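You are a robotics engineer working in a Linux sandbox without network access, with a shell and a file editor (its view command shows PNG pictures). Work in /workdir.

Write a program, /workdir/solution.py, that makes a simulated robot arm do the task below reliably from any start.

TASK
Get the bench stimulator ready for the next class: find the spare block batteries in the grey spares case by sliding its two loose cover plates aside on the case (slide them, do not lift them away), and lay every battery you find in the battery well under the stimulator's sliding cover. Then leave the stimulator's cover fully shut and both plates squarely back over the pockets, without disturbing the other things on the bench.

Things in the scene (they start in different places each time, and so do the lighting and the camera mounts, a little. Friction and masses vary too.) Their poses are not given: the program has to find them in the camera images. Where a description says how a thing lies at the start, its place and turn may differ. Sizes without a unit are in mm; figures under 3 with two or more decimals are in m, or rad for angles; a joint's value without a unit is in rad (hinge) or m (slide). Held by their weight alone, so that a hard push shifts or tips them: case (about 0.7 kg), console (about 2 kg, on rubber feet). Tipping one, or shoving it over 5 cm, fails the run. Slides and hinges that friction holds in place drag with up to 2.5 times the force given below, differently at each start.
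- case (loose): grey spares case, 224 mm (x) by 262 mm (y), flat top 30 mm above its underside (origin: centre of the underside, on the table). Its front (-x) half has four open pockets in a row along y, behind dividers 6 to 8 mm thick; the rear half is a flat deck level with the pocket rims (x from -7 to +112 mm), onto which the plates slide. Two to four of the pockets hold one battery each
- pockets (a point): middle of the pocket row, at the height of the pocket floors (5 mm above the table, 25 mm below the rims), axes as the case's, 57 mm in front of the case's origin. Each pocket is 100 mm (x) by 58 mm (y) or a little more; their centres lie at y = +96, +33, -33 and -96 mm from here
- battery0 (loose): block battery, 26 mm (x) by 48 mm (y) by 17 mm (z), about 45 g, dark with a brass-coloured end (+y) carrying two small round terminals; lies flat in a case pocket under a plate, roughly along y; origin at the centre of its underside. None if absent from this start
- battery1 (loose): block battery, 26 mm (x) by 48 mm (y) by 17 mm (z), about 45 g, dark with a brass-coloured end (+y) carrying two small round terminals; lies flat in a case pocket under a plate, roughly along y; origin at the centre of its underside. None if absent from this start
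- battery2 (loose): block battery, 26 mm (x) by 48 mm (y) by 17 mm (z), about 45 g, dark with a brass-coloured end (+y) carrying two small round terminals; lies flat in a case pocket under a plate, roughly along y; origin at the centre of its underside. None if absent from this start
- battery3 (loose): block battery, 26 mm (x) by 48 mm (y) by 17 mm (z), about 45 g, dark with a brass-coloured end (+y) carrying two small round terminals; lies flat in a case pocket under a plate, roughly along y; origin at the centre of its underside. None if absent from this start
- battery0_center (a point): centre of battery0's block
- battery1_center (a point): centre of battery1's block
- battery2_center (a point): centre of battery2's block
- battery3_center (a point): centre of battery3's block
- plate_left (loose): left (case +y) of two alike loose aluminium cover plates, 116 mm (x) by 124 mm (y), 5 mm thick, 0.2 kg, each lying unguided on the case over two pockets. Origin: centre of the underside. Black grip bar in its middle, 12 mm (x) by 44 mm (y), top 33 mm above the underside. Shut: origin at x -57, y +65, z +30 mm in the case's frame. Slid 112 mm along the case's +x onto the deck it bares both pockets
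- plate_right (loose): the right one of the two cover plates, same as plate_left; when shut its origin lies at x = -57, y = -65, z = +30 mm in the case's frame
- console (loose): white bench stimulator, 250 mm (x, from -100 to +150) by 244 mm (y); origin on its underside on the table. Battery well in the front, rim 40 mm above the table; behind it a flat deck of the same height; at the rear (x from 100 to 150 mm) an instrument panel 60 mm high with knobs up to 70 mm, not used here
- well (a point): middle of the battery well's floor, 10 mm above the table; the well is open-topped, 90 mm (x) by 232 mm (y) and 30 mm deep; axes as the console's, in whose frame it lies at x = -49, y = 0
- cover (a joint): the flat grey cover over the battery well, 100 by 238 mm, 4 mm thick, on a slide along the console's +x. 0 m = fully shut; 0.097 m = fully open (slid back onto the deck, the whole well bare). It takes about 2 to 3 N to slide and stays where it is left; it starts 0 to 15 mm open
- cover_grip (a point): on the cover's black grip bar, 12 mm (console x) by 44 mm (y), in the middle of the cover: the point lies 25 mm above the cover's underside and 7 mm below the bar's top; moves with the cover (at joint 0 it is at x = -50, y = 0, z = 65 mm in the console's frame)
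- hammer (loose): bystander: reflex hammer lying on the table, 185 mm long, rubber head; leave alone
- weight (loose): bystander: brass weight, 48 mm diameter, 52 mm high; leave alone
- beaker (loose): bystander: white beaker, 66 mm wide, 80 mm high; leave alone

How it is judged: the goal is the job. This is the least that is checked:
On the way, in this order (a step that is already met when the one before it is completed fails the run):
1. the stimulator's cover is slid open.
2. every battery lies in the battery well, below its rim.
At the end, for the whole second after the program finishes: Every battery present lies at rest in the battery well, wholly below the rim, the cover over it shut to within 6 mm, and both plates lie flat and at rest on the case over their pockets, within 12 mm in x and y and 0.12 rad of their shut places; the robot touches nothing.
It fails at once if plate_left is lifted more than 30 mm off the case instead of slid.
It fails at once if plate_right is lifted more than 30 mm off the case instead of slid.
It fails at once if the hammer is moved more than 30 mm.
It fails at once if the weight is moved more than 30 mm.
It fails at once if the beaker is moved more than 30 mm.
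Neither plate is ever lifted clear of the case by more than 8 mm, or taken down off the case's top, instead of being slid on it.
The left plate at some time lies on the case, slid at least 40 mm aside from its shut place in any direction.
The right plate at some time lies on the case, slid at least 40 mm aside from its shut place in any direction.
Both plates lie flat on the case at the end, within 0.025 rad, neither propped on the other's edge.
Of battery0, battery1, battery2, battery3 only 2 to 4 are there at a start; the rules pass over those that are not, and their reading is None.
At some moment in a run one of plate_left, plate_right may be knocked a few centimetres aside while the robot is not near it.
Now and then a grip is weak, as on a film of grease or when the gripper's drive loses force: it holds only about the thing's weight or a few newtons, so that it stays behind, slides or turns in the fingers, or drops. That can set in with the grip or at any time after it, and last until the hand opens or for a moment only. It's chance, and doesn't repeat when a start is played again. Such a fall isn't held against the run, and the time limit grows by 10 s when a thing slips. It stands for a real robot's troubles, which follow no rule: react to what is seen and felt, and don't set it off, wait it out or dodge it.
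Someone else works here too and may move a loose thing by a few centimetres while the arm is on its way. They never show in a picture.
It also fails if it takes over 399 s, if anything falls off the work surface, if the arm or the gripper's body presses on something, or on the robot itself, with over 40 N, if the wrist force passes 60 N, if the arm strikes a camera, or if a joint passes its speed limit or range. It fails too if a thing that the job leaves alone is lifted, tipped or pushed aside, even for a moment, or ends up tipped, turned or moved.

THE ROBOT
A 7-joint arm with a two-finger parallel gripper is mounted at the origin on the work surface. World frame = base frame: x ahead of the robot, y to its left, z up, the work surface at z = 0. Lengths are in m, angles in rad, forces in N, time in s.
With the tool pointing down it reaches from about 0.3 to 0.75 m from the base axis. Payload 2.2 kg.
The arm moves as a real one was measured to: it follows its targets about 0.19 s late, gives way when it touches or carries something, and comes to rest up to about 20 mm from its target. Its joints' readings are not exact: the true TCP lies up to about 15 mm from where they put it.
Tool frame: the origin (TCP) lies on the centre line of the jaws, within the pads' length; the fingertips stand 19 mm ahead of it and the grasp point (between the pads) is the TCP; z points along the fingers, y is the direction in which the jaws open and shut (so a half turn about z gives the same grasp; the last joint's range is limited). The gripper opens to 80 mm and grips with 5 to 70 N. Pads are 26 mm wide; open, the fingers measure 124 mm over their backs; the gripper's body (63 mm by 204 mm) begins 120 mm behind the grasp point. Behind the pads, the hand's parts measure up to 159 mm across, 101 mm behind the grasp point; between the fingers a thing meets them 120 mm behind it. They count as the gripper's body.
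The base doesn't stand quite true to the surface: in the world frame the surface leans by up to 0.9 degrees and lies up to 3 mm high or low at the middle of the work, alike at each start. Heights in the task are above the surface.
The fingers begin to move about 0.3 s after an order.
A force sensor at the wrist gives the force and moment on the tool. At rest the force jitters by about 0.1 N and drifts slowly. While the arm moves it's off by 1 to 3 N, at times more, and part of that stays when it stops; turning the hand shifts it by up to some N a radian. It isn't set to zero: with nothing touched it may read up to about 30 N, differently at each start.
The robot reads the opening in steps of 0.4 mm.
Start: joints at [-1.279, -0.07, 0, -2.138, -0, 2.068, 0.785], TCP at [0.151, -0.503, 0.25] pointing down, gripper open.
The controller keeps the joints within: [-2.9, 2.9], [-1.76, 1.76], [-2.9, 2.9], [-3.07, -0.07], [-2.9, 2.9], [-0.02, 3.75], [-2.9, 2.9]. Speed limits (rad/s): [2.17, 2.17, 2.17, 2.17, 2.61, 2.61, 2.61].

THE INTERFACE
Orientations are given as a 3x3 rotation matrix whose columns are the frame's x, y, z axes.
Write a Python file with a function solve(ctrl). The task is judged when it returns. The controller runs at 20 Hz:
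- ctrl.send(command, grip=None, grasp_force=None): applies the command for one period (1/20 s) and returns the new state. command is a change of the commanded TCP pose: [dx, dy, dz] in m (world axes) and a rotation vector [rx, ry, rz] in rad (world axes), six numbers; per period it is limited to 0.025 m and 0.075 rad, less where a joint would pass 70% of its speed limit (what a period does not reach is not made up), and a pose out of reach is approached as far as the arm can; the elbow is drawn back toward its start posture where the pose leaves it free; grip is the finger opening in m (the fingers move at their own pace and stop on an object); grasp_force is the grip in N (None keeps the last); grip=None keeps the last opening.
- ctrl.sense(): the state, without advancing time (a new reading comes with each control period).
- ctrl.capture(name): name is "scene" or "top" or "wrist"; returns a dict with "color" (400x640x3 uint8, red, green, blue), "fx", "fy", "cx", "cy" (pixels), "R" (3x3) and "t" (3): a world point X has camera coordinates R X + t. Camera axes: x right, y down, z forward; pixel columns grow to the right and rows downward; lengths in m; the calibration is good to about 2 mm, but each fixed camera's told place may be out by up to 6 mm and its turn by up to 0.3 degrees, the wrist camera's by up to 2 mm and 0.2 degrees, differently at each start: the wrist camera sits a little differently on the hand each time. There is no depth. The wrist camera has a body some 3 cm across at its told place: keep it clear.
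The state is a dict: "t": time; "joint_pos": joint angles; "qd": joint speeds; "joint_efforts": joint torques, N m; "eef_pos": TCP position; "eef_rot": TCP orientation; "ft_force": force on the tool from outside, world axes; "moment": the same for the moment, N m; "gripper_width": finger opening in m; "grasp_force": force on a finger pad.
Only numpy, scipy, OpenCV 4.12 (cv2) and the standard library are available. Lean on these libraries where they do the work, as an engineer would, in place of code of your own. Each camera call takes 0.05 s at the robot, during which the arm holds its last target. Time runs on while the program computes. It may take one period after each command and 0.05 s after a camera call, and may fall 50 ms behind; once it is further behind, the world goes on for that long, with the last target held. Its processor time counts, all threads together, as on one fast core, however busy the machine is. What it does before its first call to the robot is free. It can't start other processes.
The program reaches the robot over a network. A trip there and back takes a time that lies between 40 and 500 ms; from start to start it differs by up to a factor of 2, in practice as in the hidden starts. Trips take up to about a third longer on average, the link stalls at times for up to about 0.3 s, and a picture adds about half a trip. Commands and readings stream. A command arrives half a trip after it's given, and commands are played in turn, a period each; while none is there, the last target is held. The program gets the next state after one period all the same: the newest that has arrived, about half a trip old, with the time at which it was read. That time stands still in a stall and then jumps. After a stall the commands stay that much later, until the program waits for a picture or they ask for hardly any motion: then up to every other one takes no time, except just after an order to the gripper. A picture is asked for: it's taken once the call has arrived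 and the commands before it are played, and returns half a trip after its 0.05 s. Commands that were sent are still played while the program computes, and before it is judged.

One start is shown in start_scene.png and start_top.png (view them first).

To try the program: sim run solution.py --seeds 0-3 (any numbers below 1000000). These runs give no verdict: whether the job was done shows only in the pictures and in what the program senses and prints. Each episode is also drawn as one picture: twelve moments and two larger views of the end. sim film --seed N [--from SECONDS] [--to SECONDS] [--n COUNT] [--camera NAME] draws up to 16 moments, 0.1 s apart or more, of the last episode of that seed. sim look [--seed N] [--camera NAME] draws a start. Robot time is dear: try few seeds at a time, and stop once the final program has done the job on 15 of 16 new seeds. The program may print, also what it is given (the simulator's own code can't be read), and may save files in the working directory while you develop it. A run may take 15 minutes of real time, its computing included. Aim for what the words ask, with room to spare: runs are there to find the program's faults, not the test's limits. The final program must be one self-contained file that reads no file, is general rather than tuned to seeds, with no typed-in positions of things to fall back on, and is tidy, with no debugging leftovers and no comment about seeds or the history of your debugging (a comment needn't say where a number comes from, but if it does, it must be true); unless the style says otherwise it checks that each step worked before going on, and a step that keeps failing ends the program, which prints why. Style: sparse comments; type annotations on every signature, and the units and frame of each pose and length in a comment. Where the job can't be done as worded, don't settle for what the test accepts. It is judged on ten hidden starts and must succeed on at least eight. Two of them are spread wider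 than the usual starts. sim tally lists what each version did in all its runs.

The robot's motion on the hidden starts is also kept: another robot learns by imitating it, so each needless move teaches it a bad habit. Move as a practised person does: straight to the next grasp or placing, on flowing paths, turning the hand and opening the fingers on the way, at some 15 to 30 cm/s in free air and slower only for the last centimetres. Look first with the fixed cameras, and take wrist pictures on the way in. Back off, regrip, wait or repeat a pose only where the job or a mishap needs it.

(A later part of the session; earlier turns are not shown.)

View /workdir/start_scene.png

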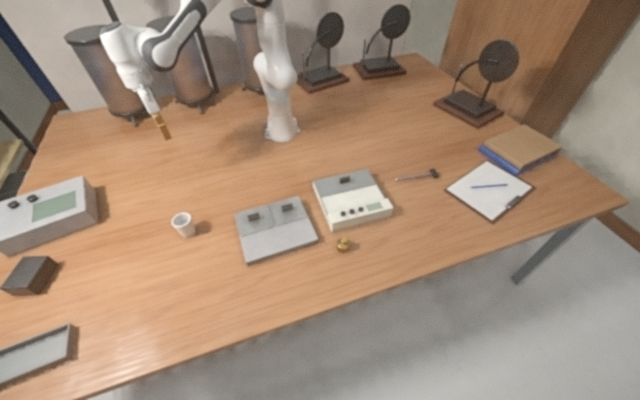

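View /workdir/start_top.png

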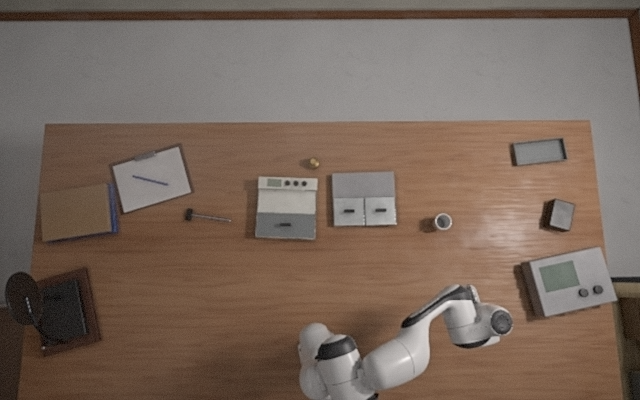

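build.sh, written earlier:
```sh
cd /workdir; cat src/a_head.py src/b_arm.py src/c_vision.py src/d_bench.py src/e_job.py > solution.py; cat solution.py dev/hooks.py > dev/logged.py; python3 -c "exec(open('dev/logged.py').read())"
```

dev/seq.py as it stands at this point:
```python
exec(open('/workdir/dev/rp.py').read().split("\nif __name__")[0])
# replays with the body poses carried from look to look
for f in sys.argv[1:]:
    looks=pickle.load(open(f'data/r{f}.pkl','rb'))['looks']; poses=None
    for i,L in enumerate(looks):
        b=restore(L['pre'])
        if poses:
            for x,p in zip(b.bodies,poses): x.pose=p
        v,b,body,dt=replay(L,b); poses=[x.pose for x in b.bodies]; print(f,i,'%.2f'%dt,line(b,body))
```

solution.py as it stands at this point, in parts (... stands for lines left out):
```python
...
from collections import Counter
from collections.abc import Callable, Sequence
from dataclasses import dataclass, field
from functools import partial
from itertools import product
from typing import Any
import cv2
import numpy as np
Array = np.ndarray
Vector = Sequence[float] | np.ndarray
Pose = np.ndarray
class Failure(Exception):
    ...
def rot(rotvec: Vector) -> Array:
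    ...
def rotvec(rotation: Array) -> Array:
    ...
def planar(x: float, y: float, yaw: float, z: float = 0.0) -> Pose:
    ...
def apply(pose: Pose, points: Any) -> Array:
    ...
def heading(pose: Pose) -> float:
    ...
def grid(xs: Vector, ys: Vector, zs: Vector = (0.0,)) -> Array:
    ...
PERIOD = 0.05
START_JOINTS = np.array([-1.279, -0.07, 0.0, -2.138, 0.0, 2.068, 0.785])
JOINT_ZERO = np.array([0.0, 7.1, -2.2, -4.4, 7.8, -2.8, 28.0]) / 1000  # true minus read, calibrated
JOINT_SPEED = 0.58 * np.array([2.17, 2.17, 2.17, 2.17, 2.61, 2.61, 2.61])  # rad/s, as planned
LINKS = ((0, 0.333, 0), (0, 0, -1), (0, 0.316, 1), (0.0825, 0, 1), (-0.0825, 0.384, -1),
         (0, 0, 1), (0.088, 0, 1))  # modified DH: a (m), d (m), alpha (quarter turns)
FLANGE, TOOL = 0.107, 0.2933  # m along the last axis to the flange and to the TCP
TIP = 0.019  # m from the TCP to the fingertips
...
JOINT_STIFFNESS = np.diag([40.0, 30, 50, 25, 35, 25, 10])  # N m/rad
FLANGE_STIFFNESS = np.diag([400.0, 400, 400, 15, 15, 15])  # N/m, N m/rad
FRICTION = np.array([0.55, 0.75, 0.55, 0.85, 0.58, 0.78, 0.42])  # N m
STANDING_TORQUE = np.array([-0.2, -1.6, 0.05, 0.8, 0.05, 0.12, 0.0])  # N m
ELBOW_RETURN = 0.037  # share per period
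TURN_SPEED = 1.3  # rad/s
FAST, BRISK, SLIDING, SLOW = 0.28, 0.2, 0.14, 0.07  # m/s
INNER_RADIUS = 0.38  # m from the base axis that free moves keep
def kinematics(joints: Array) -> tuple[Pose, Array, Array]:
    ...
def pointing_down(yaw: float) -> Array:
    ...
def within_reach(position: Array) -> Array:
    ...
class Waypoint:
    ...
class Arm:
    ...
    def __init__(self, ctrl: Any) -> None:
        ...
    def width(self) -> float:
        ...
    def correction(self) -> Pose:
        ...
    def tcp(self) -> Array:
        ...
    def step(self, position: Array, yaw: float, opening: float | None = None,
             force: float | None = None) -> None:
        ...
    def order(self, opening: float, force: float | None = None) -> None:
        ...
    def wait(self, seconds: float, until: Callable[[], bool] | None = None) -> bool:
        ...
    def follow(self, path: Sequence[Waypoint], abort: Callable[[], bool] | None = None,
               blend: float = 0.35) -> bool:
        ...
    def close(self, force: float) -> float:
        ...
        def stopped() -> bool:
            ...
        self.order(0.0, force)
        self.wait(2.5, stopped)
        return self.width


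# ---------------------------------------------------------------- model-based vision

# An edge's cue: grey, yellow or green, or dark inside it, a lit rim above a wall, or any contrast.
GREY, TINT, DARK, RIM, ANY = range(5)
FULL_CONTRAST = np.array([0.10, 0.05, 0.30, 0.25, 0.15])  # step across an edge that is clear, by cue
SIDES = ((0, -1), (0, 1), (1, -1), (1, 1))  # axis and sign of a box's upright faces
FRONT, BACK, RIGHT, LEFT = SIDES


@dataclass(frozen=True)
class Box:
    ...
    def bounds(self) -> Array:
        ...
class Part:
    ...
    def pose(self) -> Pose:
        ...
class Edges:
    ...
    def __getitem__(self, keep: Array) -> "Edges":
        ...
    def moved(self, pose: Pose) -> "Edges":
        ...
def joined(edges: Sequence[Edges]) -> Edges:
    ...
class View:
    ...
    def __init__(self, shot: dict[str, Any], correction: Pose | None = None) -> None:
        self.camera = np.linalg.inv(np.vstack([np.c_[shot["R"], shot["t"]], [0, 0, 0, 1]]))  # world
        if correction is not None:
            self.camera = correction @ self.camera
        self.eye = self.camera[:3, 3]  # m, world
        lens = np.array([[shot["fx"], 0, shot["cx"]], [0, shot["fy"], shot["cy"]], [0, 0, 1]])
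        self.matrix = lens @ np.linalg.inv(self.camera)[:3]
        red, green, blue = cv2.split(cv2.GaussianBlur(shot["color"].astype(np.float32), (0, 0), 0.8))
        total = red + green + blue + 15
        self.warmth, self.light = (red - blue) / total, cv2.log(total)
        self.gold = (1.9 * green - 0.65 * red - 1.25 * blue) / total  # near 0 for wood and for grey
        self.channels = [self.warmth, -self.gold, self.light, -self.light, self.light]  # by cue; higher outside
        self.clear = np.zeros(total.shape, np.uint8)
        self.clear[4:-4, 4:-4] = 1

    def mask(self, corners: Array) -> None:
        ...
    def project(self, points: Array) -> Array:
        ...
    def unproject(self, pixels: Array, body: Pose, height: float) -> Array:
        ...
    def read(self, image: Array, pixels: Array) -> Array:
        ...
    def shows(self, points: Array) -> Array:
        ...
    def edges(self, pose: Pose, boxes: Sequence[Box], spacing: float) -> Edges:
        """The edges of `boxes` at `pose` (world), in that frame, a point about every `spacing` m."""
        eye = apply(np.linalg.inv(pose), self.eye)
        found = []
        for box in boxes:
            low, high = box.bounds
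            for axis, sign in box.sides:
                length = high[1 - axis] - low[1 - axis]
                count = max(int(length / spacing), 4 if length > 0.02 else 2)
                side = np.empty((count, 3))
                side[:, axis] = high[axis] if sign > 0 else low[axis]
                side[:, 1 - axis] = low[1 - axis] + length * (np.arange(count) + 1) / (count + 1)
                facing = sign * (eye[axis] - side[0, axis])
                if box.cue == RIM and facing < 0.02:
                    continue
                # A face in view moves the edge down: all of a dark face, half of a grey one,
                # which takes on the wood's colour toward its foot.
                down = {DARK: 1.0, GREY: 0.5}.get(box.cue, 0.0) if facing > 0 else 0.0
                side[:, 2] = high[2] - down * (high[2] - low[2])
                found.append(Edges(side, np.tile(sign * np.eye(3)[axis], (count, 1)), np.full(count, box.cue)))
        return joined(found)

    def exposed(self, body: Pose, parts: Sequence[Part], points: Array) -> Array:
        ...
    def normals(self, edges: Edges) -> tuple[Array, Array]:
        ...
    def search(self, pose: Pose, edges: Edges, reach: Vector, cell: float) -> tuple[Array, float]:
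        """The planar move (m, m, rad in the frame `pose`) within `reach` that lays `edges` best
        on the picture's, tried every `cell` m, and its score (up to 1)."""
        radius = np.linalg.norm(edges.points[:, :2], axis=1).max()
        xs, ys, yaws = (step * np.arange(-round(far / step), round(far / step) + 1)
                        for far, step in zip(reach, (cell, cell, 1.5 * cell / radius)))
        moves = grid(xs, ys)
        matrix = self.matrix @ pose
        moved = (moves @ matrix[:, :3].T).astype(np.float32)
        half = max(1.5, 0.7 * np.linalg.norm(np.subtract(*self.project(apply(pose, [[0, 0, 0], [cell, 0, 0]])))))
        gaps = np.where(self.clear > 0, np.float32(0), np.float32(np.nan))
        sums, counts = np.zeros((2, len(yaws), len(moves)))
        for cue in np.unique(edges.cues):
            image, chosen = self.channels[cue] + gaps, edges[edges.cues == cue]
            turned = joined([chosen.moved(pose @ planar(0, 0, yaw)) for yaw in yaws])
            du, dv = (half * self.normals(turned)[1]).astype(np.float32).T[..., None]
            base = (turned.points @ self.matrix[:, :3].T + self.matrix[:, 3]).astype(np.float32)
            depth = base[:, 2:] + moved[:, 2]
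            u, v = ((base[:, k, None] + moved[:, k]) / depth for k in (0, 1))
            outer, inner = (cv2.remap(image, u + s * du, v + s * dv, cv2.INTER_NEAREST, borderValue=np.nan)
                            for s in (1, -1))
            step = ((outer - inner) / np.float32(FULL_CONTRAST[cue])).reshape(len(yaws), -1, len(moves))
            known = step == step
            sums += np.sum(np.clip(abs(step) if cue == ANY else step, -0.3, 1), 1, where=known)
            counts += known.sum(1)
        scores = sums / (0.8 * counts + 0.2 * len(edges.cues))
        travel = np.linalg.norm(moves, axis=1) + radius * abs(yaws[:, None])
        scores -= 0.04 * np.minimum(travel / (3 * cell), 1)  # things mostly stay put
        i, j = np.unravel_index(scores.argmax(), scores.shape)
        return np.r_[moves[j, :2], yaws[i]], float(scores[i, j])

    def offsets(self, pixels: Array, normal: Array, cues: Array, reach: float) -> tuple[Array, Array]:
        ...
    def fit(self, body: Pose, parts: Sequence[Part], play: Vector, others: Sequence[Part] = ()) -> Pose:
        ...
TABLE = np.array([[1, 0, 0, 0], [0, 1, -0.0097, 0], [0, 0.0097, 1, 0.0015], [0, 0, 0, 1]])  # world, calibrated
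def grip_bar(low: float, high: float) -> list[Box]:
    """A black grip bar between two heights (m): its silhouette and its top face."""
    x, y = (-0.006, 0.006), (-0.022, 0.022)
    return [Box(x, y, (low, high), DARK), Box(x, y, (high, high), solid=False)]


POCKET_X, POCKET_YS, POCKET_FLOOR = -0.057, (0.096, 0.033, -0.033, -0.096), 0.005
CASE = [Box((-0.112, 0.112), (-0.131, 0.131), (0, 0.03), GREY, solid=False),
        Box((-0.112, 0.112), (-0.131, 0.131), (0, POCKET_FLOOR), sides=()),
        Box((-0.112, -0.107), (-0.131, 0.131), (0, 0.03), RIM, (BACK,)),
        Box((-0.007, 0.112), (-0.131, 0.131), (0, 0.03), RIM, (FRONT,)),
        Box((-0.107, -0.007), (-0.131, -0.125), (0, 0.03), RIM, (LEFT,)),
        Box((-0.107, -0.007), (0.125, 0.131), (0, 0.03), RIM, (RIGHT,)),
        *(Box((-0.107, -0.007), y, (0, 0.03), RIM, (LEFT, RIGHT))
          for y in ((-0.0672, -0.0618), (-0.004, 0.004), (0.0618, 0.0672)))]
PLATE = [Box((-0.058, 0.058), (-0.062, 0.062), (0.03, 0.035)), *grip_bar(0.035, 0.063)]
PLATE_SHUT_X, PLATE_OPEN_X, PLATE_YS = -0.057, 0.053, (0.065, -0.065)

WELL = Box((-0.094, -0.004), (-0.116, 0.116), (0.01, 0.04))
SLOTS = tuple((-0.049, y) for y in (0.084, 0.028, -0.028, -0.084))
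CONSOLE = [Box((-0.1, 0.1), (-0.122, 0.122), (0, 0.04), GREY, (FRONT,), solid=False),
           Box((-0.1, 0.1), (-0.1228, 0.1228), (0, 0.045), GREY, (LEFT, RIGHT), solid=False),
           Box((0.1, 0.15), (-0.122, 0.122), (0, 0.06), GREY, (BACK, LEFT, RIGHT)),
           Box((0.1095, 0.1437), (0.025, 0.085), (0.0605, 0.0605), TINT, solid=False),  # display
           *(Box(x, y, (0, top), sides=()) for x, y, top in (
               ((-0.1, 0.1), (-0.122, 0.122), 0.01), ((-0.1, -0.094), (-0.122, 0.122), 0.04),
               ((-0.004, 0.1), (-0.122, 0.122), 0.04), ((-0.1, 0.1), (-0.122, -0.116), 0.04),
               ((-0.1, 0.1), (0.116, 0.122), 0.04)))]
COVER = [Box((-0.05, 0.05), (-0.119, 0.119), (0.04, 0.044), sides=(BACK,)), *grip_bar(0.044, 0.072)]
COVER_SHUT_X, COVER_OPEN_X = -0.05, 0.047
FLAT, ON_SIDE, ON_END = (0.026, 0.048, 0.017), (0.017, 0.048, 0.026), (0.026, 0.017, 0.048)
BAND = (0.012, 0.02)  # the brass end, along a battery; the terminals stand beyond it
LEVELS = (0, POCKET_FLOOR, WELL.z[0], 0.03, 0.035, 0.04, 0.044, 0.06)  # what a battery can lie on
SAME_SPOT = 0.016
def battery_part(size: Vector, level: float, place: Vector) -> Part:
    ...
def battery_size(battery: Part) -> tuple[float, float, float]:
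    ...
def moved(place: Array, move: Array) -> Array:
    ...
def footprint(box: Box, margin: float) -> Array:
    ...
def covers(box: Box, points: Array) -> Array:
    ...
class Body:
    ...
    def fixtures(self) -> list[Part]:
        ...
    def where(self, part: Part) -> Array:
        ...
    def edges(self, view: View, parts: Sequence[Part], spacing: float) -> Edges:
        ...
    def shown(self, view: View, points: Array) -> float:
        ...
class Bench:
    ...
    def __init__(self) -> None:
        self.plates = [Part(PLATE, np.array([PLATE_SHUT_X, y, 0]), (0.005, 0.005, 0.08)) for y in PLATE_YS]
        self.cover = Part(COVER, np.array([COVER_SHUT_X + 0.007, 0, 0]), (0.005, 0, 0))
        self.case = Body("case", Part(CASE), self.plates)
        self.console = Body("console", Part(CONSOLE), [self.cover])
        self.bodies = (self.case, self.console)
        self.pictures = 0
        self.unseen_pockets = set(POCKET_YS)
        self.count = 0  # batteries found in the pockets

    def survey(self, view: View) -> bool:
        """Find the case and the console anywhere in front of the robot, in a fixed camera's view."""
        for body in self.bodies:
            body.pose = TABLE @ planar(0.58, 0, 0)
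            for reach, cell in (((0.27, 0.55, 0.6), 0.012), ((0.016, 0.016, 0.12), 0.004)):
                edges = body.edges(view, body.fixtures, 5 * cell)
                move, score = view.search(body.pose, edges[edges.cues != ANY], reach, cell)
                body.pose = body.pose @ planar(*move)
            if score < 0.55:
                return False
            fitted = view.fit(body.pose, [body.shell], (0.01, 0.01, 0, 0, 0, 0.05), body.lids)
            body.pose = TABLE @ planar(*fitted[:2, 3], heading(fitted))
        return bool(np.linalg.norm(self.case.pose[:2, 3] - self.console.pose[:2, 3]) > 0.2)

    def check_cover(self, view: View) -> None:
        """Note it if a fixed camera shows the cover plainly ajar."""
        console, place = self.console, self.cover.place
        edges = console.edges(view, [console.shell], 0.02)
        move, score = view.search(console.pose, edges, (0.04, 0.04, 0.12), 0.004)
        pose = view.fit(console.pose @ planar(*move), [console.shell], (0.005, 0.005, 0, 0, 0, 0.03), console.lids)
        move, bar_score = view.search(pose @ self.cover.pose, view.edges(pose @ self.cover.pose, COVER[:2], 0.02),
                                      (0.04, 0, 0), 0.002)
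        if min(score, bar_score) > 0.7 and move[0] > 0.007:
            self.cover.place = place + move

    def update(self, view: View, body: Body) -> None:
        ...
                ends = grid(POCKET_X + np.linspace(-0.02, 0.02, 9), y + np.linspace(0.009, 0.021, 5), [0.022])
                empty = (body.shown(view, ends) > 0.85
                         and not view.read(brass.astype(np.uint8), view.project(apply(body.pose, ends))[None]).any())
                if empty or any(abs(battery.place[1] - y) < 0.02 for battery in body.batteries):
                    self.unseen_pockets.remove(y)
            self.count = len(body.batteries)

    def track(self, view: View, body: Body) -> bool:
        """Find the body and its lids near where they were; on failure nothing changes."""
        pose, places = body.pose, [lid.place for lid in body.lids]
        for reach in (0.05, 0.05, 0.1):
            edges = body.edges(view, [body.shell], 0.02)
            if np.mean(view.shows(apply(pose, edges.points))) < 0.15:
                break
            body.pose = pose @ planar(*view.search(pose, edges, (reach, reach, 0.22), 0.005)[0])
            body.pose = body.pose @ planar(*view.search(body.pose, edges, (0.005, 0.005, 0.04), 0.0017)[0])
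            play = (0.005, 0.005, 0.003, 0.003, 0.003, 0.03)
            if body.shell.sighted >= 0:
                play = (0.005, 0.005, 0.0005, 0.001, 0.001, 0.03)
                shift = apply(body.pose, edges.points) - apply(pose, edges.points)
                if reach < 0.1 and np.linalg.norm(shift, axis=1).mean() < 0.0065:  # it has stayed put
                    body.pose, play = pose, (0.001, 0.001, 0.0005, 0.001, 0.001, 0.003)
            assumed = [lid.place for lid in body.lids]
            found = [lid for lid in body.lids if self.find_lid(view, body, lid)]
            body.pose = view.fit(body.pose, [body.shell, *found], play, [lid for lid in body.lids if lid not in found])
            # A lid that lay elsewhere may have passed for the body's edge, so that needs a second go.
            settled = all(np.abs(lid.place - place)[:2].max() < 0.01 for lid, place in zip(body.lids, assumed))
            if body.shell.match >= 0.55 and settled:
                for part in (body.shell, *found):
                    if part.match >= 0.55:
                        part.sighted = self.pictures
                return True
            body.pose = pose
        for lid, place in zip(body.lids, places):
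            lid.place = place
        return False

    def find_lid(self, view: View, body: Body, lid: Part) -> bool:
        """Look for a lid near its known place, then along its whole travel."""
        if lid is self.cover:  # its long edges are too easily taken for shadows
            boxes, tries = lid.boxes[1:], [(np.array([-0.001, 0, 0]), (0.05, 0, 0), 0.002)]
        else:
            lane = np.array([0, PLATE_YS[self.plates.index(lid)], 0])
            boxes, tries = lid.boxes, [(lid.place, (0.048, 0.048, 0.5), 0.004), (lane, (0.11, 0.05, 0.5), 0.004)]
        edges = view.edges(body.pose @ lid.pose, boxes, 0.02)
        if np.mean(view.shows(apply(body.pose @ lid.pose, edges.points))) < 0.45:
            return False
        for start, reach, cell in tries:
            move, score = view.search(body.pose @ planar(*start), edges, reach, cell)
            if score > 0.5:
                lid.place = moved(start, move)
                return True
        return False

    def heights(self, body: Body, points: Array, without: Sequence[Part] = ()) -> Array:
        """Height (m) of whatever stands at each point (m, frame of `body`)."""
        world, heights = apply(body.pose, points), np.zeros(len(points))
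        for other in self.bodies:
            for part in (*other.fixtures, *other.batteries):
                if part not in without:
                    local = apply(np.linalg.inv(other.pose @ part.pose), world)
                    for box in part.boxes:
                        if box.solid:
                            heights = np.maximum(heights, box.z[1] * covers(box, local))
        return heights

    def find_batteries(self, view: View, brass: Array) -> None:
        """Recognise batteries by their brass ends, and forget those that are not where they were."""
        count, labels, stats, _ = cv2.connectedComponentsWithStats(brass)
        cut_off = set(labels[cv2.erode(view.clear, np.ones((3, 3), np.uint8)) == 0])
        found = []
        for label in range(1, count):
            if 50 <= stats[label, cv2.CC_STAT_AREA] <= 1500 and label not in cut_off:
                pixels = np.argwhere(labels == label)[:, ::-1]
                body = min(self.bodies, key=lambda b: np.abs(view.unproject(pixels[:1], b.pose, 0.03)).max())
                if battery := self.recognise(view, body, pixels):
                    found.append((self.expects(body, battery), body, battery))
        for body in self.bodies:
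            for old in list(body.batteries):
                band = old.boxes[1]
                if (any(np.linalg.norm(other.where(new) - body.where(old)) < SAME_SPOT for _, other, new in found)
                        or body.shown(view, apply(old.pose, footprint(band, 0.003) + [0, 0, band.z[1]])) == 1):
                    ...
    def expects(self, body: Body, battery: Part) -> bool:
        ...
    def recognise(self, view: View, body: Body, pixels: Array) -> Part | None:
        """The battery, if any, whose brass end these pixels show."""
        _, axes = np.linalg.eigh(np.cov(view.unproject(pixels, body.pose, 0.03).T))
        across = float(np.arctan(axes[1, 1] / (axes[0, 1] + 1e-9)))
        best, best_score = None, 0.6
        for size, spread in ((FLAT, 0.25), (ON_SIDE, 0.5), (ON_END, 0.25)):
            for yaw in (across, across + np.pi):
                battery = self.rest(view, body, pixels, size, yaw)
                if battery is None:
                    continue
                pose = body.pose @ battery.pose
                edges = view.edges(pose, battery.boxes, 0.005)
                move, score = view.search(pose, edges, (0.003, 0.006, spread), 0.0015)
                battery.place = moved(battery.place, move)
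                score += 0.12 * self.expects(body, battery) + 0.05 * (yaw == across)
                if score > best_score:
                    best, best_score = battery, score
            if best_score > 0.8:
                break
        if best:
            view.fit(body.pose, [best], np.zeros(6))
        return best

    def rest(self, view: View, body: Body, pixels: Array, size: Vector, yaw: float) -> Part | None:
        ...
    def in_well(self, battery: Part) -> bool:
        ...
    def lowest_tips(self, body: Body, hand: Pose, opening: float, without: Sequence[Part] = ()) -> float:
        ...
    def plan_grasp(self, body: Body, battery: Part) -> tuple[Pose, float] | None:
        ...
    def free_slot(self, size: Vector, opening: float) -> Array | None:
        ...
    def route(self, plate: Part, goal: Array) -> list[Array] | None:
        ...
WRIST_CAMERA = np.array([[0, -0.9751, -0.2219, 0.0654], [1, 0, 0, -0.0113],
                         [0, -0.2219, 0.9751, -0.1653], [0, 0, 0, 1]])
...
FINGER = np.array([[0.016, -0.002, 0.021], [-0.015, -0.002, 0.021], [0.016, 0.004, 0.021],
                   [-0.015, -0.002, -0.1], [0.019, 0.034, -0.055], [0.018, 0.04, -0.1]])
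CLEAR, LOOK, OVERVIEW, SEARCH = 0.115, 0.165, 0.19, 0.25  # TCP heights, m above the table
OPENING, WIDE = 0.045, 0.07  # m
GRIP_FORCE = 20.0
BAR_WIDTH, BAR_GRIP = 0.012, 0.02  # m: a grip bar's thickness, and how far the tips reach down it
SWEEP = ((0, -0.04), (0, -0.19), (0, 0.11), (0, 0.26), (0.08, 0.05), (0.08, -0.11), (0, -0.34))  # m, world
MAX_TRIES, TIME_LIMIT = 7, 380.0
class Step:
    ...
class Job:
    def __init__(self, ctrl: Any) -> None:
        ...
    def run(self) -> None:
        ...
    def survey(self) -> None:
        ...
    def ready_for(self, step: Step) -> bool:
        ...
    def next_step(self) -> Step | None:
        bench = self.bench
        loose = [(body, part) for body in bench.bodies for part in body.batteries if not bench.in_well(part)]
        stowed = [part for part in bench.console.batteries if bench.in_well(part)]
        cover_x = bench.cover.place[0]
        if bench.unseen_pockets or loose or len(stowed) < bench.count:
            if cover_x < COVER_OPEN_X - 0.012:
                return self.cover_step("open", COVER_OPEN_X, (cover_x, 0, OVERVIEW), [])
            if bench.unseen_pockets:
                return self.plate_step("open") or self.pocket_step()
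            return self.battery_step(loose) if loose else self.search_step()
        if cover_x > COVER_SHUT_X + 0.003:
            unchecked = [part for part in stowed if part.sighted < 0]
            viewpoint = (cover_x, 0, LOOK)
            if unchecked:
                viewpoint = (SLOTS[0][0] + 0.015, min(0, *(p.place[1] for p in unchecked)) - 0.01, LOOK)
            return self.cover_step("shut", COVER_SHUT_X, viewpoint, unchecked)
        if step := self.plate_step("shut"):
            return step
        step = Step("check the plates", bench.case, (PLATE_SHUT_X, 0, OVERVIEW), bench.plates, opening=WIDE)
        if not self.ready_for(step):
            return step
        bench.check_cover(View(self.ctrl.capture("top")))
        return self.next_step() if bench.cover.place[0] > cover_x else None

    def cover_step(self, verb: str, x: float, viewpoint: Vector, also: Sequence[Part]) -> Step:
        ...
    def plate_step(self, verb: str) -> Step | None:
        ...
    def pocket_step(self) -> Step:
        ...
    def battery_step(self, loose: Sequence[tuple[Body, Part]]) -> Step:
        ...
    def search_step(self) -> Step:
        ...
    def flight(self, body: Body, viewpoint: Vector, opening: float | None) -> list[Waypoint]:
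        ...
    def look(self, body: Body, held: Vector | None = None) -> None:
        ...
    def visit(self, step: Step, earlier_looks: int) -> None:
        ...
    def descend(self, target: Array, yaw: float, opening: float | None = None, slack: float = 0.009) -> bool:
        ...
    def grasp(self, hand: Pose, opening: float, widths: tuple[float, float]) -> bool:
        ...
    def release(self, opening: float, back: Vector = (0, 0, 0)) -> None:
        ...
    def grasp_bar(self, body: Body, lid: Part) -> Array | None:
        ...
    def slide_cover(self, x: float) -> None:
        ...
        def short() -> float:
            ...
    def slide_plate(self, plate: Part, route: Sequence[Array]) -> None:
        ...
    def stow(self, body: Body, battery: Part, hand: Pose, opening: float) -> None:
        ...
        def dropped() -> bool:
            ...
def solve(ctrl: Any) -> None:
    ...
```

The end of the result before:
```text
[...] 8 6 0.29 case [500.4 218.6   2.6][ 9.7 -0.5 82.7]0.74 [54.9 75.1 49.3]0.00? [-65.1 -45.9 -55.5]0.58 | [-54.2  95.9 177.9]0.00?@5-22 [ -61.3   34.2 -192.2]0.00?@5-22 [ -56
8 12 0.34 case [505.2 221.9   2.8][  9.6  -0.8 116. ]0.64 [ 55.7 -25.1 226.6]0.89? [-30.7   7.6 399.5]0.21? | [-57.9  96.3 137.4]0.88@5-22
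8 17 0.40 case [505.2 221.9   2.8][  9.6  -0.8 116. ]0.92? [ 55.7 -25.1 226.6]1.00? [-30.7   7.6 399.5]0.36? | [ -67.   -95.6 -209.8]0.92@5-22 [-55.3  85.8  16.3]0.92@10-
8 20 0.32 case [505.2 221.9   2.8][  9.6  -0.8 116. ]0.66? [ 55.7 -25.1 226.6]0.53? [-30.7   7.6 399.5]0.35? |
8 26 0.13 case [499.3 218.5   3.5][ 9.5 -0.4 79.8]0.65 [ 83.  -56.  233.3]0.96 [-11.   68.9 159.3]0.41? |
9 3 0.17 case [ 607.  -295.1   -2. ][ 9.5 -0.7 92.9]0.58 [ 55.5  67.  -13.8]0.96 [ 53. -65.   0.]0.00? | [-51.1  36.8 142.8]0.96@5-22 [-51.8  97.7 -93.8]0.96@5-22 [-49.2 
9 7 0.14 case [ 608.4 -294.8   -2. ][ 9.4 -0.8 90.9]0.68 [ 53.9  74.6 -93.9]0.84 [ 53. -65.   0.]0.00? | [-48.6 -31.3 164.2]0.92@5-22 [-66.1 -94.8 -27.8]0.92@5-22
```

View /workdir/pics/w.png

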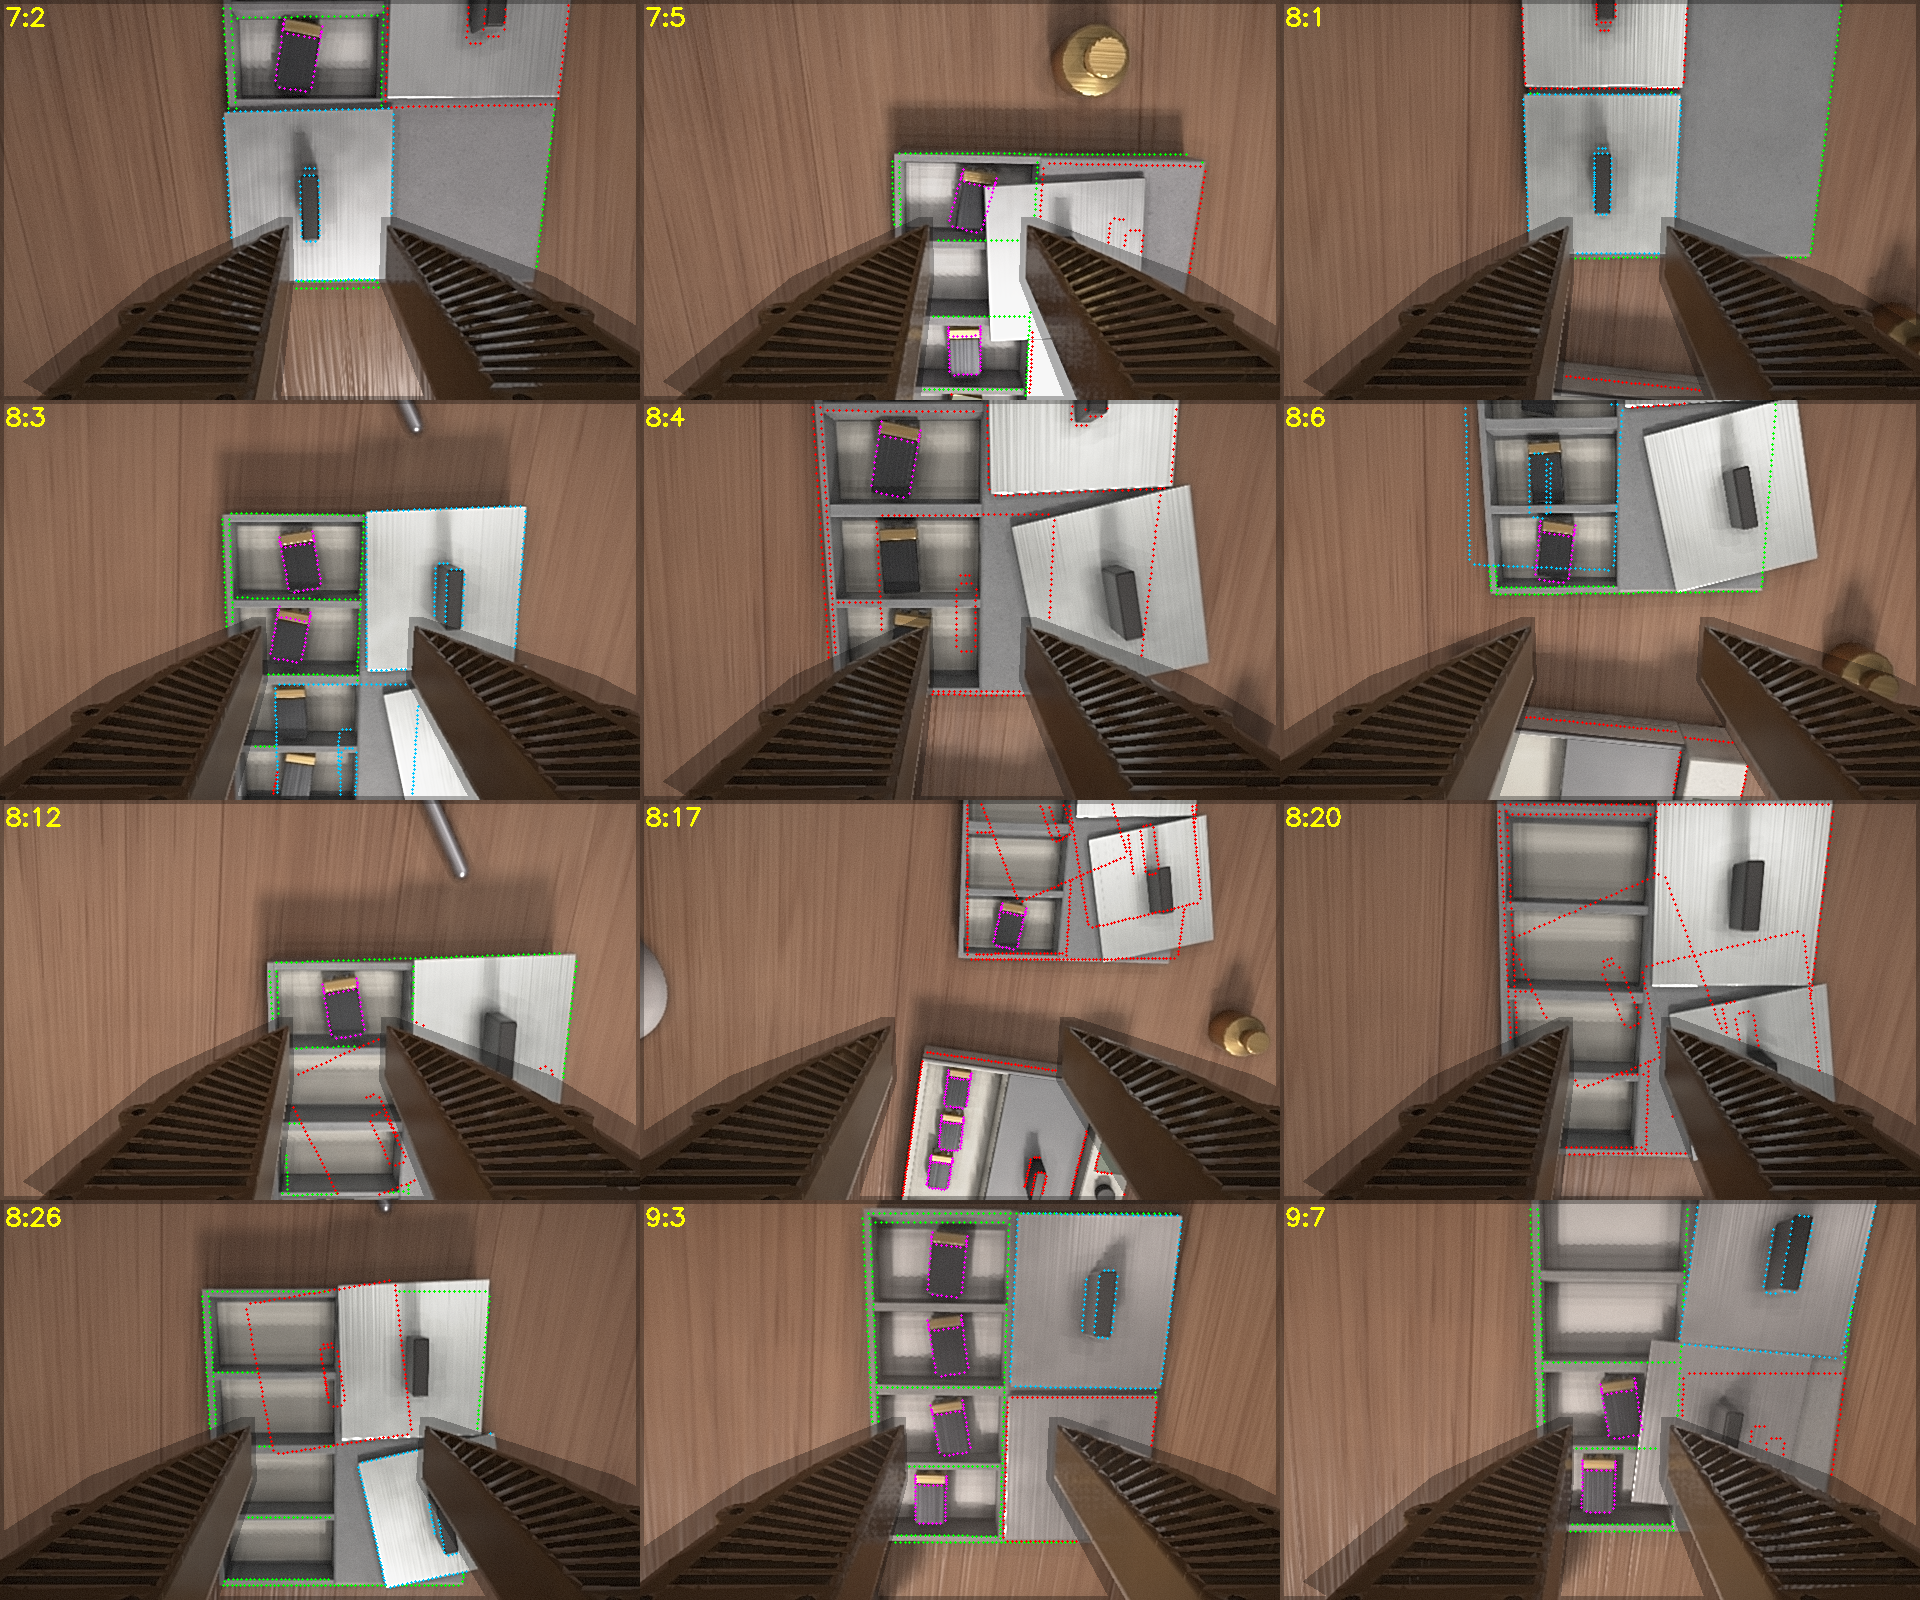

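```bash
cd /workdir; export OMP_NUM_THREADS=1; python3 - <<'E'
exec(open('dev/ed.py').read())
sub(V,'''# An edge's cue: grey, yellow or green, or dark inside it, a lit rim above a wall, or any contrast.
GREY, TINT, DARK, RIM, ANY = range(5)
FULL_CONTRAST = np.array([0.10, 0.05, 0.30, 0.25, 0.15])''','''# An edge's cue: grey on wood, a yellow or green tint, dark on light, or any contrast.
GREY, TINT, DARK, ANY = range(4)
FULL_CONTRAST = np.array([0.10, 0.05, 0.30, 0.15])''')
sub(V,"self.light, -self.light, self.light]","self.light, self.light]")
sub(V,'''                if box.cue == RIM and facing < 0.02:
                    continue
''','')
sub(V,"on the picture's, tried every `cell` m, and its score (up to 1).","on the picture's, tried every `cell` m, and its score: 1 if all show, below 0 if most are missing.")
sub(V,"scores = sums / (0.8 * counts + 0.2 * len(edges.cues))","scores = (sums - 0.4 * counts) / (0.6 * len(edges.cues))")
sub(V,"scores -= 0.04 *","scores -= 0.05 *")
between(B,"        Box((-0.112, 0.112), (-0.131, 0.131), (0, POCKET_FLOOR)","PLATE = ",'''        Box((-0.112, 0.112), (-0.131, 0.131), (0, POCKET_FLOOR), sides=()),
        *(Box(x, (-0.131, 0.131), (0, 0.03), sides=()) for x in ((-0.112, -0.107), (-0.007, 0.112))),
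        *(Box((-0.107, -0.007), y, (0, 0.03), sides=())
          for y in ((-0.131, -0.125), (-0.067, -0.062), (-0.004, 0.004), (0.062, 0.067), (0.125, 0.131)))]
''')
sub(B,"if score < 0.55:\n                return False","if score < 0.35:\n                return False")
sub(B,"min(score, bar_score) > 0.7","min(score, bar_score) > 0.5")
sub(B,"best, best_score = None, 0.6","best, best_score = None, 0.35")
sub(B,"0.12 * self.expects(body, battery) + 0.05 * (yaw == across)","0.2 * self.expects(body, battery) + 0.08 * (yaw == across)")
sub(B,"if best_score > 0.8:","if best_score > 0.65:")
sub(B,"        self.unseen_pockets = set(POCKET_YS)\n","        self.lost_plates: set[Part] = set()\n        self.unseen_pockets = set(POCKET_YS)\n")
between(B,"    def track(self","    def heights",'''    def track(self, view: View, body: Body) -> bool:
        """Find the body and its lids, starting from where they were."""
        pose = body.pose
        for reach in (0.05, 0.08):
            body.pose, places = pose, [lid.place for lid in body.lids]
            if not self.find_shell(view, body, reach):
                continue
            for lid in body.lids:
                (self.find_cover if lid is self.cover else self.find_plate)(view, lid)
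            # A plate that lay elsewhere may have passed for the case's edge, which needs a second go.
            if all(np.abs(lid.place - place)[:2].max() < 0.008 for lid, place in zip(body.lids, places)):
                break
        if body.shell.sighted != self.pictures:
            body.pose = pose
        return body.shell.sighted == self.pictures

    def find_shell(self, view: View, body: Body, reach: float) -> bool:
        edges = body.edges(view, [body.shell], 0.012)
        if np.mean(view.shows(apply(body.pose, edges.points))) < 0.12:
            return False
        pose = body.pose @ planar(*view.search(body.pose, edges, (reach, reach, 0.22), 0.005)[0])
        pose = pose @ planar(*view.search(pose, edges, (0.005, 0.005, 0.04), 0.0017)[0])
        play = (0.005, 0.005, 0.002, 0.002, 0.002, 0.03)
        if body.shell.sighted >= 0:
            play = (0.005, 0.005, 0.0004, 0.0005, 0.0005, 0.02)
            shift = apply(pose, edges.points) - apply(body.pose, edges.points)
            if np.linalg.norm(shift[view.shows(apply(pose, edges.points))], axis=1).mean() < 0.006:
                pose, play = body.pose, (0.001, 0.001, 0.0004, 0.0005, 0.0005, 0.002)  # it has stayed put
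        pose = view.fit(pose, [body.shell], play, body.lids)
        if body.shell.match < 0.4:
            return False
        body.pose, body.shell.sighted = pose, self.pictures
        return True

    def find_cover(self, view: View, cover: Part) -> None:
        """Go by the bar: the cover's long edges are too easily taken for shadows."""
        middle = planar((COVER_SHUT_X + COVER_OPEN_X) / 2, 0, 0)
        edges = view.edges(self.console.pose @ cover.pose, COVER[1:], 0.01)
        move, score = view.search(self.console.pose @ middle, edges, (0.052, 0, 0), 0.002)
        if score > 0.2:
            cover.place = move + [middle[0, 3], 0, 0]
            view.fit(self.console.pose, [cover], np.zeros(6))
            cover.sighted = self.pictures

    def find_plate(self, view: View, plate: Part) -> None:
        """Confirm a plate's place, or else look for it all over its half of the case."""
        case = self.case.pose

        def edges_at(place: Array) -> tuple[Edges, float]:
            edges = view.edges(case @ planar(*place), PLATE, 0.015)
            return edges, float(np.mean(view.shows(apply(case @ planar(*place), edges.points))))

        edges, share = edges_at(plate.place)
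        if share < 0.12:
            return
        half = np.array([0, 1.1 * PLATE_YS[self.plates.index(plate)], 0])
        for start, reach, cell in ((plate.place, (0.006, 0.006, 0.06), 0.002), (half, (0.13, 0.068, 0.55), 0.004)):
            trial = Part(PLATE, moved(start, view.search(case @ planar(*start), edges, reach, cell)[0]), plate.play)
            view.fit(case, [trial], np.zeros(6))
            share = edges_at(trial.place)[1]
            if trial.match > 0.72 and (start is plate.place or share > 0.2):
                if share > 0.5 or start is half:
                    plate.place, plate.match = trial.place, trial.match
                if share > 0.5:
                    plate.sighted = self.pictures
                self.lost_plates.discard(plate)
                return
        self.lost_plates.add(plate)

''')
sub(J,'''        cover_x = bench.cover.place[0]
''','''        cover_x = bench.cover.place[0]
        for plate, y in zip(bench.plates, PLATE_YS):
            if plate in bench.lost_plates:
                return Step("find a plate", bench.case, (0, y - 0.03, SEARCH), opening=WIDE)
''')
E
cat > dev/seq.py <<'E'
exec(open('/workdir/dev/rp.py').read().split("\nif __name__")[0])
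# replays with body poses and lid places carried from look to look
only=os.environ.get('ONLY','') if (os:=__import__('os')) else ''; ims=[]
for a in sys.argv[1:]:
    f,_,ix=a.partition(':'); ix=[int(i) for i in ix.split(',') if i]
    looks=pickle.load(open(f'data/r{f}.pkl','rb'))['looks']; prev=None
    for i,L in enumerate(looks):
        b=restore(L['pre'])
        if prev:
            for x,o in zip(b.bodies,prev.bodies):
                if o.shell.sighted>=0: x.pose=o.pose
            for k,(l,o) in enumerate(zip(b.plates+[b.cover],prev.plates+[prev.cover])):
                if np.allclose(L['pre']['lids'][k][0],looks[i-1]['post']['lids'][k][0]): l.place=o.place
        for x in b.bodies:
            if x.shell.sighted<0: x.pose=TABLE@planar(*x.pose[:2,3],heading(x.pose))
        v,b,body,dt=replay(L,b); prev=b
        if i in ix: ims.append(draw(L,v,b,1,f'{f}:{i}'))
        if only in ('',body.name): print(f,i,'%.2f'%dt,line(b,body).split('|')[0] if only else line(b,body),'LOST' if b.lost_plates else '')
if ims: sheet(ims,3)
E
bash dev/build.sh; ONLY=case python3 dev/seq.py 2 3 6 7 8 9 | sed 's/\]\[ *[0-9.]* *-*[0-9]\.[0-9]* */][/'
```

```text
2 1 0.10 case [641.5 221.7   3.7][-126.4]1.00 [-54.8  58.6   9.6]0.89 [-54.5 -65.3  16.7]0.94  
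2 2 0.15 case [641.3 222.1   3.7][-126.2]0.98 [-55.1  65.6  -0.8]0.95 [ 53. -65.   0.]0.00?  
2 3 0.19 case [640.5 221.7   3.7][-125.8]1.00 [56.4 63.4  8.1]0.97 [ 53. -65.   0.]0.00?  
2 5 0.12 case [640.7 221.8   3.7][-125.9]1.00 [56.4 63.4  8.1]0.00? [ 54.5 -67.2  -5.7]0.96  
2 7 0.12 case [640.7 222.5   3.8][-126.1]0.98 [56.1 63.8  5.3]0.93 [ 54.5 -67.2  -5.7]0.00?  
2 11 0.47 case [641.4 222.2   3.8][-126.1]1.00 [56.1 63.8  5.3]0.00? [ 32.7 -54.3 -42.3]0.93  
2 13 0.06 case [641.5 222.    3.8][-126.1]1.00 [56.1 63.8  5.3]0.00? [ 32.7 -54.3 -42.3]0.00?  
2 15 0.11 case [641.3 222.1   3.8][-126.2]1.00 [56.1 63.8  5.3]0.00? [ 32.3 -53.9 -42.8]0.88  
2 16 0.09 case [641.4 223.2   3.9][-126.2]0.91 [ 55.1  68.4 -46.9]0.88 [-57. -65.   0.]0.00?  
2 17 0.10 case [641.7 221.9   4. ][-126.2]1.00 [-53.   69.3   9. ]0.97 [-53.4 -63.4   0.1]0.94  
3 1 0.10 case [ 543.9 -292.9   -1.3][22.2]1.00 [-58.9  64.4  -4.1]1.00 [-55.6 -65.5  -6.8]0.94  
3 2 0.13 case [ 543.9 -293.4   -1.2][22.5]0.51 [53. 65.  0.]0.00? [-55.5 -65.4  -5.9]1.00  
3 3 0.16 case [ 542.2 -294.5   -1.1][22.8]1.00 [53.4 66.6  5.4]0.86 [ 53. -65.   0.]0.00?  
3 4 0.20 case [ 542.2 -295.    -1.1][22.9]1.00 [53.7 67.1 -0.7]0.89 [ 53. -65.   0.]0.00?  
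3 6 0.36 case [ 542.6 -294.7   -1.1][22.7]0.92 [ 52.4  80.  -43.1]0.98 [ 53. -65.   0.]0.00?  
3 8 0.29 case [ 542.8 -293.2   -1. ][22.4]1.00 [ 52.5  78.3 -40.7]0.93 [ 53. -65.   0.]0.00?  LOST
3 10 0.36 case [ 543.4 -294.1   -0.7][22.6]1.00 [ 52.5  78.3 -40.7]0.00? [ 44.1 -44.5 -35.6]0.98  
3 14 0.08 case [ 543.1 -294.4   -0.5][22.4]1.00 [ 52.2  79.8 -32.5]0.96 [ 44.6 -44.2 -31.4]0.92  
3 15 0.08 case [ 542.2 -293.4   -0.4][22.5]1.00 [ 52.1  78.4 -37.5]0.85 [-57. -65.   0.]0.00?  
3 16 0.10 case [ 543.2 -293.6   -0.3][22.4]0.65 [-56.3  61.9   1.3]0.89 [-55.9 -68.3  -9.2]0.88  
6 1 0.09 case [485.1 285.2   4.4][-38.8]0.98 [-57.  65.   0.]0.00? [-53.1 -63.4 -13.5]0.93  
6 2 0.15 case [485.6 286.4   4.5][-39. ]1.00 [-59.1  63.8 -14.6]1.00 [ 53. -65.   0.]0.00?  
6 3 0.17 case [484.6 285.9   4.5][-39.1]1.00 [55.3 64.  -0.3]0.99 [ 53. -65.   0.]0.00?  
6 5 0.12 case [483.8 286.1   4.5][-38.9]0.98 [55.3 64.  -0.3]0.00? [ 54.1 -66.2   1.1]0.97  
6 7 0.54 case [483.8 286.7   4.7][-39. ]0.58 [ 66.7 124.5  18.2]0.88 [ 54.1 -66.2   1.1]0.00?  
6 10 0.07 case [483.5 285.9   4.8][-39.2]0.82 [ 66.7 124.5  18.2]0.00? [ 54.5 -66.3   0.6]0.93  
6 11 0.08 case [483.3 285.1   4.8][-38.9]0.80 [ 67.5 126.7  14.3]0.93 [-57. -65.   0.]0.00?  
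6 12 0.09 case [485.  286.5   5.2][-39.1]1.00 [-55.3  66.    8.8]1.00 [-55.3 -64.5   8.7]0.98  
7 1 0.10 case [ 644.7 -172.4   -0.1][-83.1]1.00 [-56.8  64.2  -5.9]0.97 [-56.8 -66.2  18.5]0.93  
7 2 0.13 case [ 644.1 -172.9   -0.1][-82.9]0.51 [53. 65.  0.]0.00? [-56.9 -66.3  15.9]0.95  
7 3 0.21 case [ 642.6 -173.2   -0. ][-82.6]0.63 [53.5 65.3  4.5]0.93 [ 53. -65.   0.]0.00?  
7 5 0.26 case [ 642.9 -173.5   -0. ][-82.8]1.00 [53.5 65.3  4.5]0.00? [ 53. -65.   0.]0.00?  LOST
7 6 0.28 case [ 642.6 -173.7   -0. ][-82.7]0.97 [53.5 65.3  4.5]0.00? [ 53. -65.   0.]0.00?  LOST
7 7 0.41 case [ 643.3 -172.2    0.1][-83.1]0.94 [20.4 51.1 80.7]0.86 [ 53.  -73.9  33.7]0.90  
7 8 0.11 case [ 642.8 -172.6    0.1][-83. ]0.81 [52.5 64.7 27.9]1.00 [ 53.  -73.9  33.7]0.00?  
7 10 0.08 case [ 642.8 -173.3    0.2][-82.9]0.88 [52.3 66.3 30.4]0.92 [ 53.  -73.9  33.7]0.00?  
7 12 0.07 case [ 642.9 -173.6    0.2][-82.8]0.86 [52.3 66.3 30.4]0.00? [ 53.  -70.9  39.1]0.96  
7 15 0.06 case [ 643.5 -172.4    0.3][-83.1]1.00 [52.6 65.8 26.9]0.90 [ 53.  -70.9  39.1]0.00?  
7 16 0.06 case [ 643.4 -172.4    0.5][-83.4]1.00 [-57.  65.   0.]0.00? [ 52.5 -72.2  40.5]0.89  
7 17 0.06 case [ 643.2 -173.4    0.4][-83.5]1.00 [-54.3  62.3  15.8]0.93 [ 52.5 -72.2  40.5]0.00?  
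7 18 0.06 case [ 643.2 -173.7    0.6][-83.5]1.00 [-54.3  62.3  15.8]0.00? [ 52.6 -71.1  38.9]0.94  
7 19 0.06 case [ 642.7 -174.1    0.6][-83.2]0.67 [-54.3  63.8  15.8]0.94 [-54.1 -67.4  13.7]1.00  
8 1 0.06 case [500.2 219.    3.6][82.6]1.00 [-57.  65.   0.]0.00? [-58.4 -63.5  -5.1]0.95  
8 2 0.08 case [500.2 219.9   3.6][82.6]1.00 [-56.6  64.2  -9.4]0.94 [ 53. -65.   0.]0.00?  
8 3 0.43 case [499.3 219.5   3.7][82.9]1.00 [53.4 73.3 38.2]1.00 [ 53. -65.   0.]0.00?  LOST
8 4 0.28 case [499.4 219.    3.7][82.9]0.97 [53.4 73.3 38.2]0.00? [ 83.  -57.  229.7]1.00  
8 5 0.09 case [499.7 218.8   3.7][82.9]0.97 [53.4 73.3 38.2]0.00? [ 82.6 -57.  230.1]1.00  
8 6 0.08 case [499.7 218.8   3.7][82.9]1.00 [53.4 73.3 38.2]0.00? [ 82.8 -57.  234.9]1.00  
8 7 0.11 case [499.3 218.6   3.8][82.9]1.00 [53.4 73.3 38.2]0.00? [ 82.9 -56.6 229.4]0.89  
8 8 0.11 case [499.1 218.8   3.7][82.8]1.00 [53.7 74.7 40.6]0.87 [ 82.2 -56.5 228.9]0.95  
8 10 0.08 case [499.2 219.    3.7][82.7]0.97 [53.6 74.8 44.5]0.93 [ 82.5 -56.5 229.2]0.87  
8 12 0.06 case [499.  219.2   3.7][82.7]0.96 [53.5 75.1 33.6]0.95 [ 82.5 -56.5 229.2]0.00?  
8 17 0.12 case [499.1 219.    3.7][82.8]1.00 [53.5 75.1 33.6]0.00? [ 83.  -56.7 233.2]1.00  
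8 20 0.06 case [499.3 219.4   3.8][82.6]0.78 [53.8 74.3 41. ]0.94 [ 83.  -56.7 233.2]0.00?  
8 21 0.06 case [499.5 219.9   3.9][82.3]0.94 [53.8 73.5 38.6]0.95 [ 83.  -56.7 233.2]0.00?  
8 22 0.06 case [499.9 219.1   3.9][82.2]0.92 [54.2 74.1 41.1]0.97 [ 83.  -56.7 233.2]0.00?  
8 23 0.06 case [499.1 219.2   4. ][82.3]0.78 [53.7 74.7 40.3]0.96 [ 83.  -56.7 233.2]0.00?  
8 24 0.06 case [499.8 219.4   4.2][81.8]0.97 [53.4 73.7 39.4]0.96 [ 83.  -56.7 233.2]0.00?  
8 25 0.06 case [500.  219.4   4.3][81.4]1.00 [53.7 73.8 40.3]0.96 [ 83.  -56.7 233.2]0.00?  
8 26 0.06 case [499.2 219.6   4.5][81.5]0.86 [53.3 74.5 41.3]0.96 [ 82.6 -56.7 232.4]0.92  
8 27 0.06 case [499.7 219.5   4.6][81.1]0.96 [53.8 73.9 41.1]0.97 [ 83.2 -57.3 233.4]0.93  
8 28 0.06 case [500.2 219.6   4.7][80.9]1.00 [53.1 73.4 40.7]0.96 [ 83.2 -57.3 233.4]0.00?  
8 29 0.05 case [499.2 220.6   4.7][81. ]1.00 [53.  73.5 41.7]0.93 [ 83.2 -57.3 233.4]0.00?  
8 30 0.05 case [499.8 219.9   4.9][80.7]0.99 [53.5 73.5 41.7]0.91 [ 83.1 -57.4 233.8]0.92  
8 31 0.05 case [500.  219.7   5.1][80.5]1.00 [53.5 73.6 42.4]0.96 [ 83.1 -57.4 233.8]0.00?  
8 32 0.05 case [499.6 220.2   5.1][80.5]1.00 [52.8 73.5 40.3]0.96 [ 82.4 -56.8 232.2]0.91  
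8 33 0.06 case [499.9 220.1   5.1][80.5]0.97 [53.4 73.3 41.8]0.96 [ 82.4 -56.8 232.2]0.00?  
9 1 0.06 case [ 608.9 -293.5   -1.3][79.2]0.96 [-56.8  65.  -16.3]0.97 [-54.2 -64.6 -11.7]0.94  
9 2 0.08 case [ 608.6 -293.9   -1.3][79.3]0.68 [53. 65.  0.]0.00? [-54.1 -64.2  -2.2]0.97  
9 3 0.12 case [ 607.1 -294.6   -1.2][79.6]0.71 [54.2 67.1 -0.4]0.95 [ 53. -65.   0.]0.00?  
9 5 0.07 case [ 607.4 -294.8   -1.2][79.5]0.59 [54.2 67.1 -0.4]0.00? [ 53. -65.   0.]0.00?  
9 7 0.72 case [ 608.  -295.1   -1.1][79.5]0.95 [ 53.1  77.2 -82.9]0.86 [ 53. -65.   0.]0.00?  LOST
9 8 0.25 case [ 607.7 -294.9   -1. ][79.6]0.91 [ 52.9  76.8 -79.3]0.91 [ 25.7 -45.8 -70. ]0.83  
9 9 0.12 case [ 607.6 -294.7   -0.9][79.8]0.89 [ 52.9  76.5 -80.1]0.88 [ 28.3 -48.6 -65.9]0.93  
9 11 0.36 case [ 608.3 -294.9   -0.7][80.2]1.00 [ 52.9  76.5 -80.1]0.00? [ 41.3 -51.1 -71.4]0.86  
9 14 0.09 case [ 608.4 -294.8   -0.6][80.3]1.00 [ 52.7  75.9 -81.9]0.89 [ 41.8 -51.  -68.6]0.87  
9 15 0.07 case [ 607.7 -294.    -0.5][80.3]0.67 [ 52.8  76.1 -84.7]0.90 [-57. -65.   0.]0.00?  
9 16 0.09 case [ 608.4 -293.4   -0.4][80.1]0.74 [-54.6  60.3  -1.8]0.91 [-54.2 -69.    0.7]0.93
```

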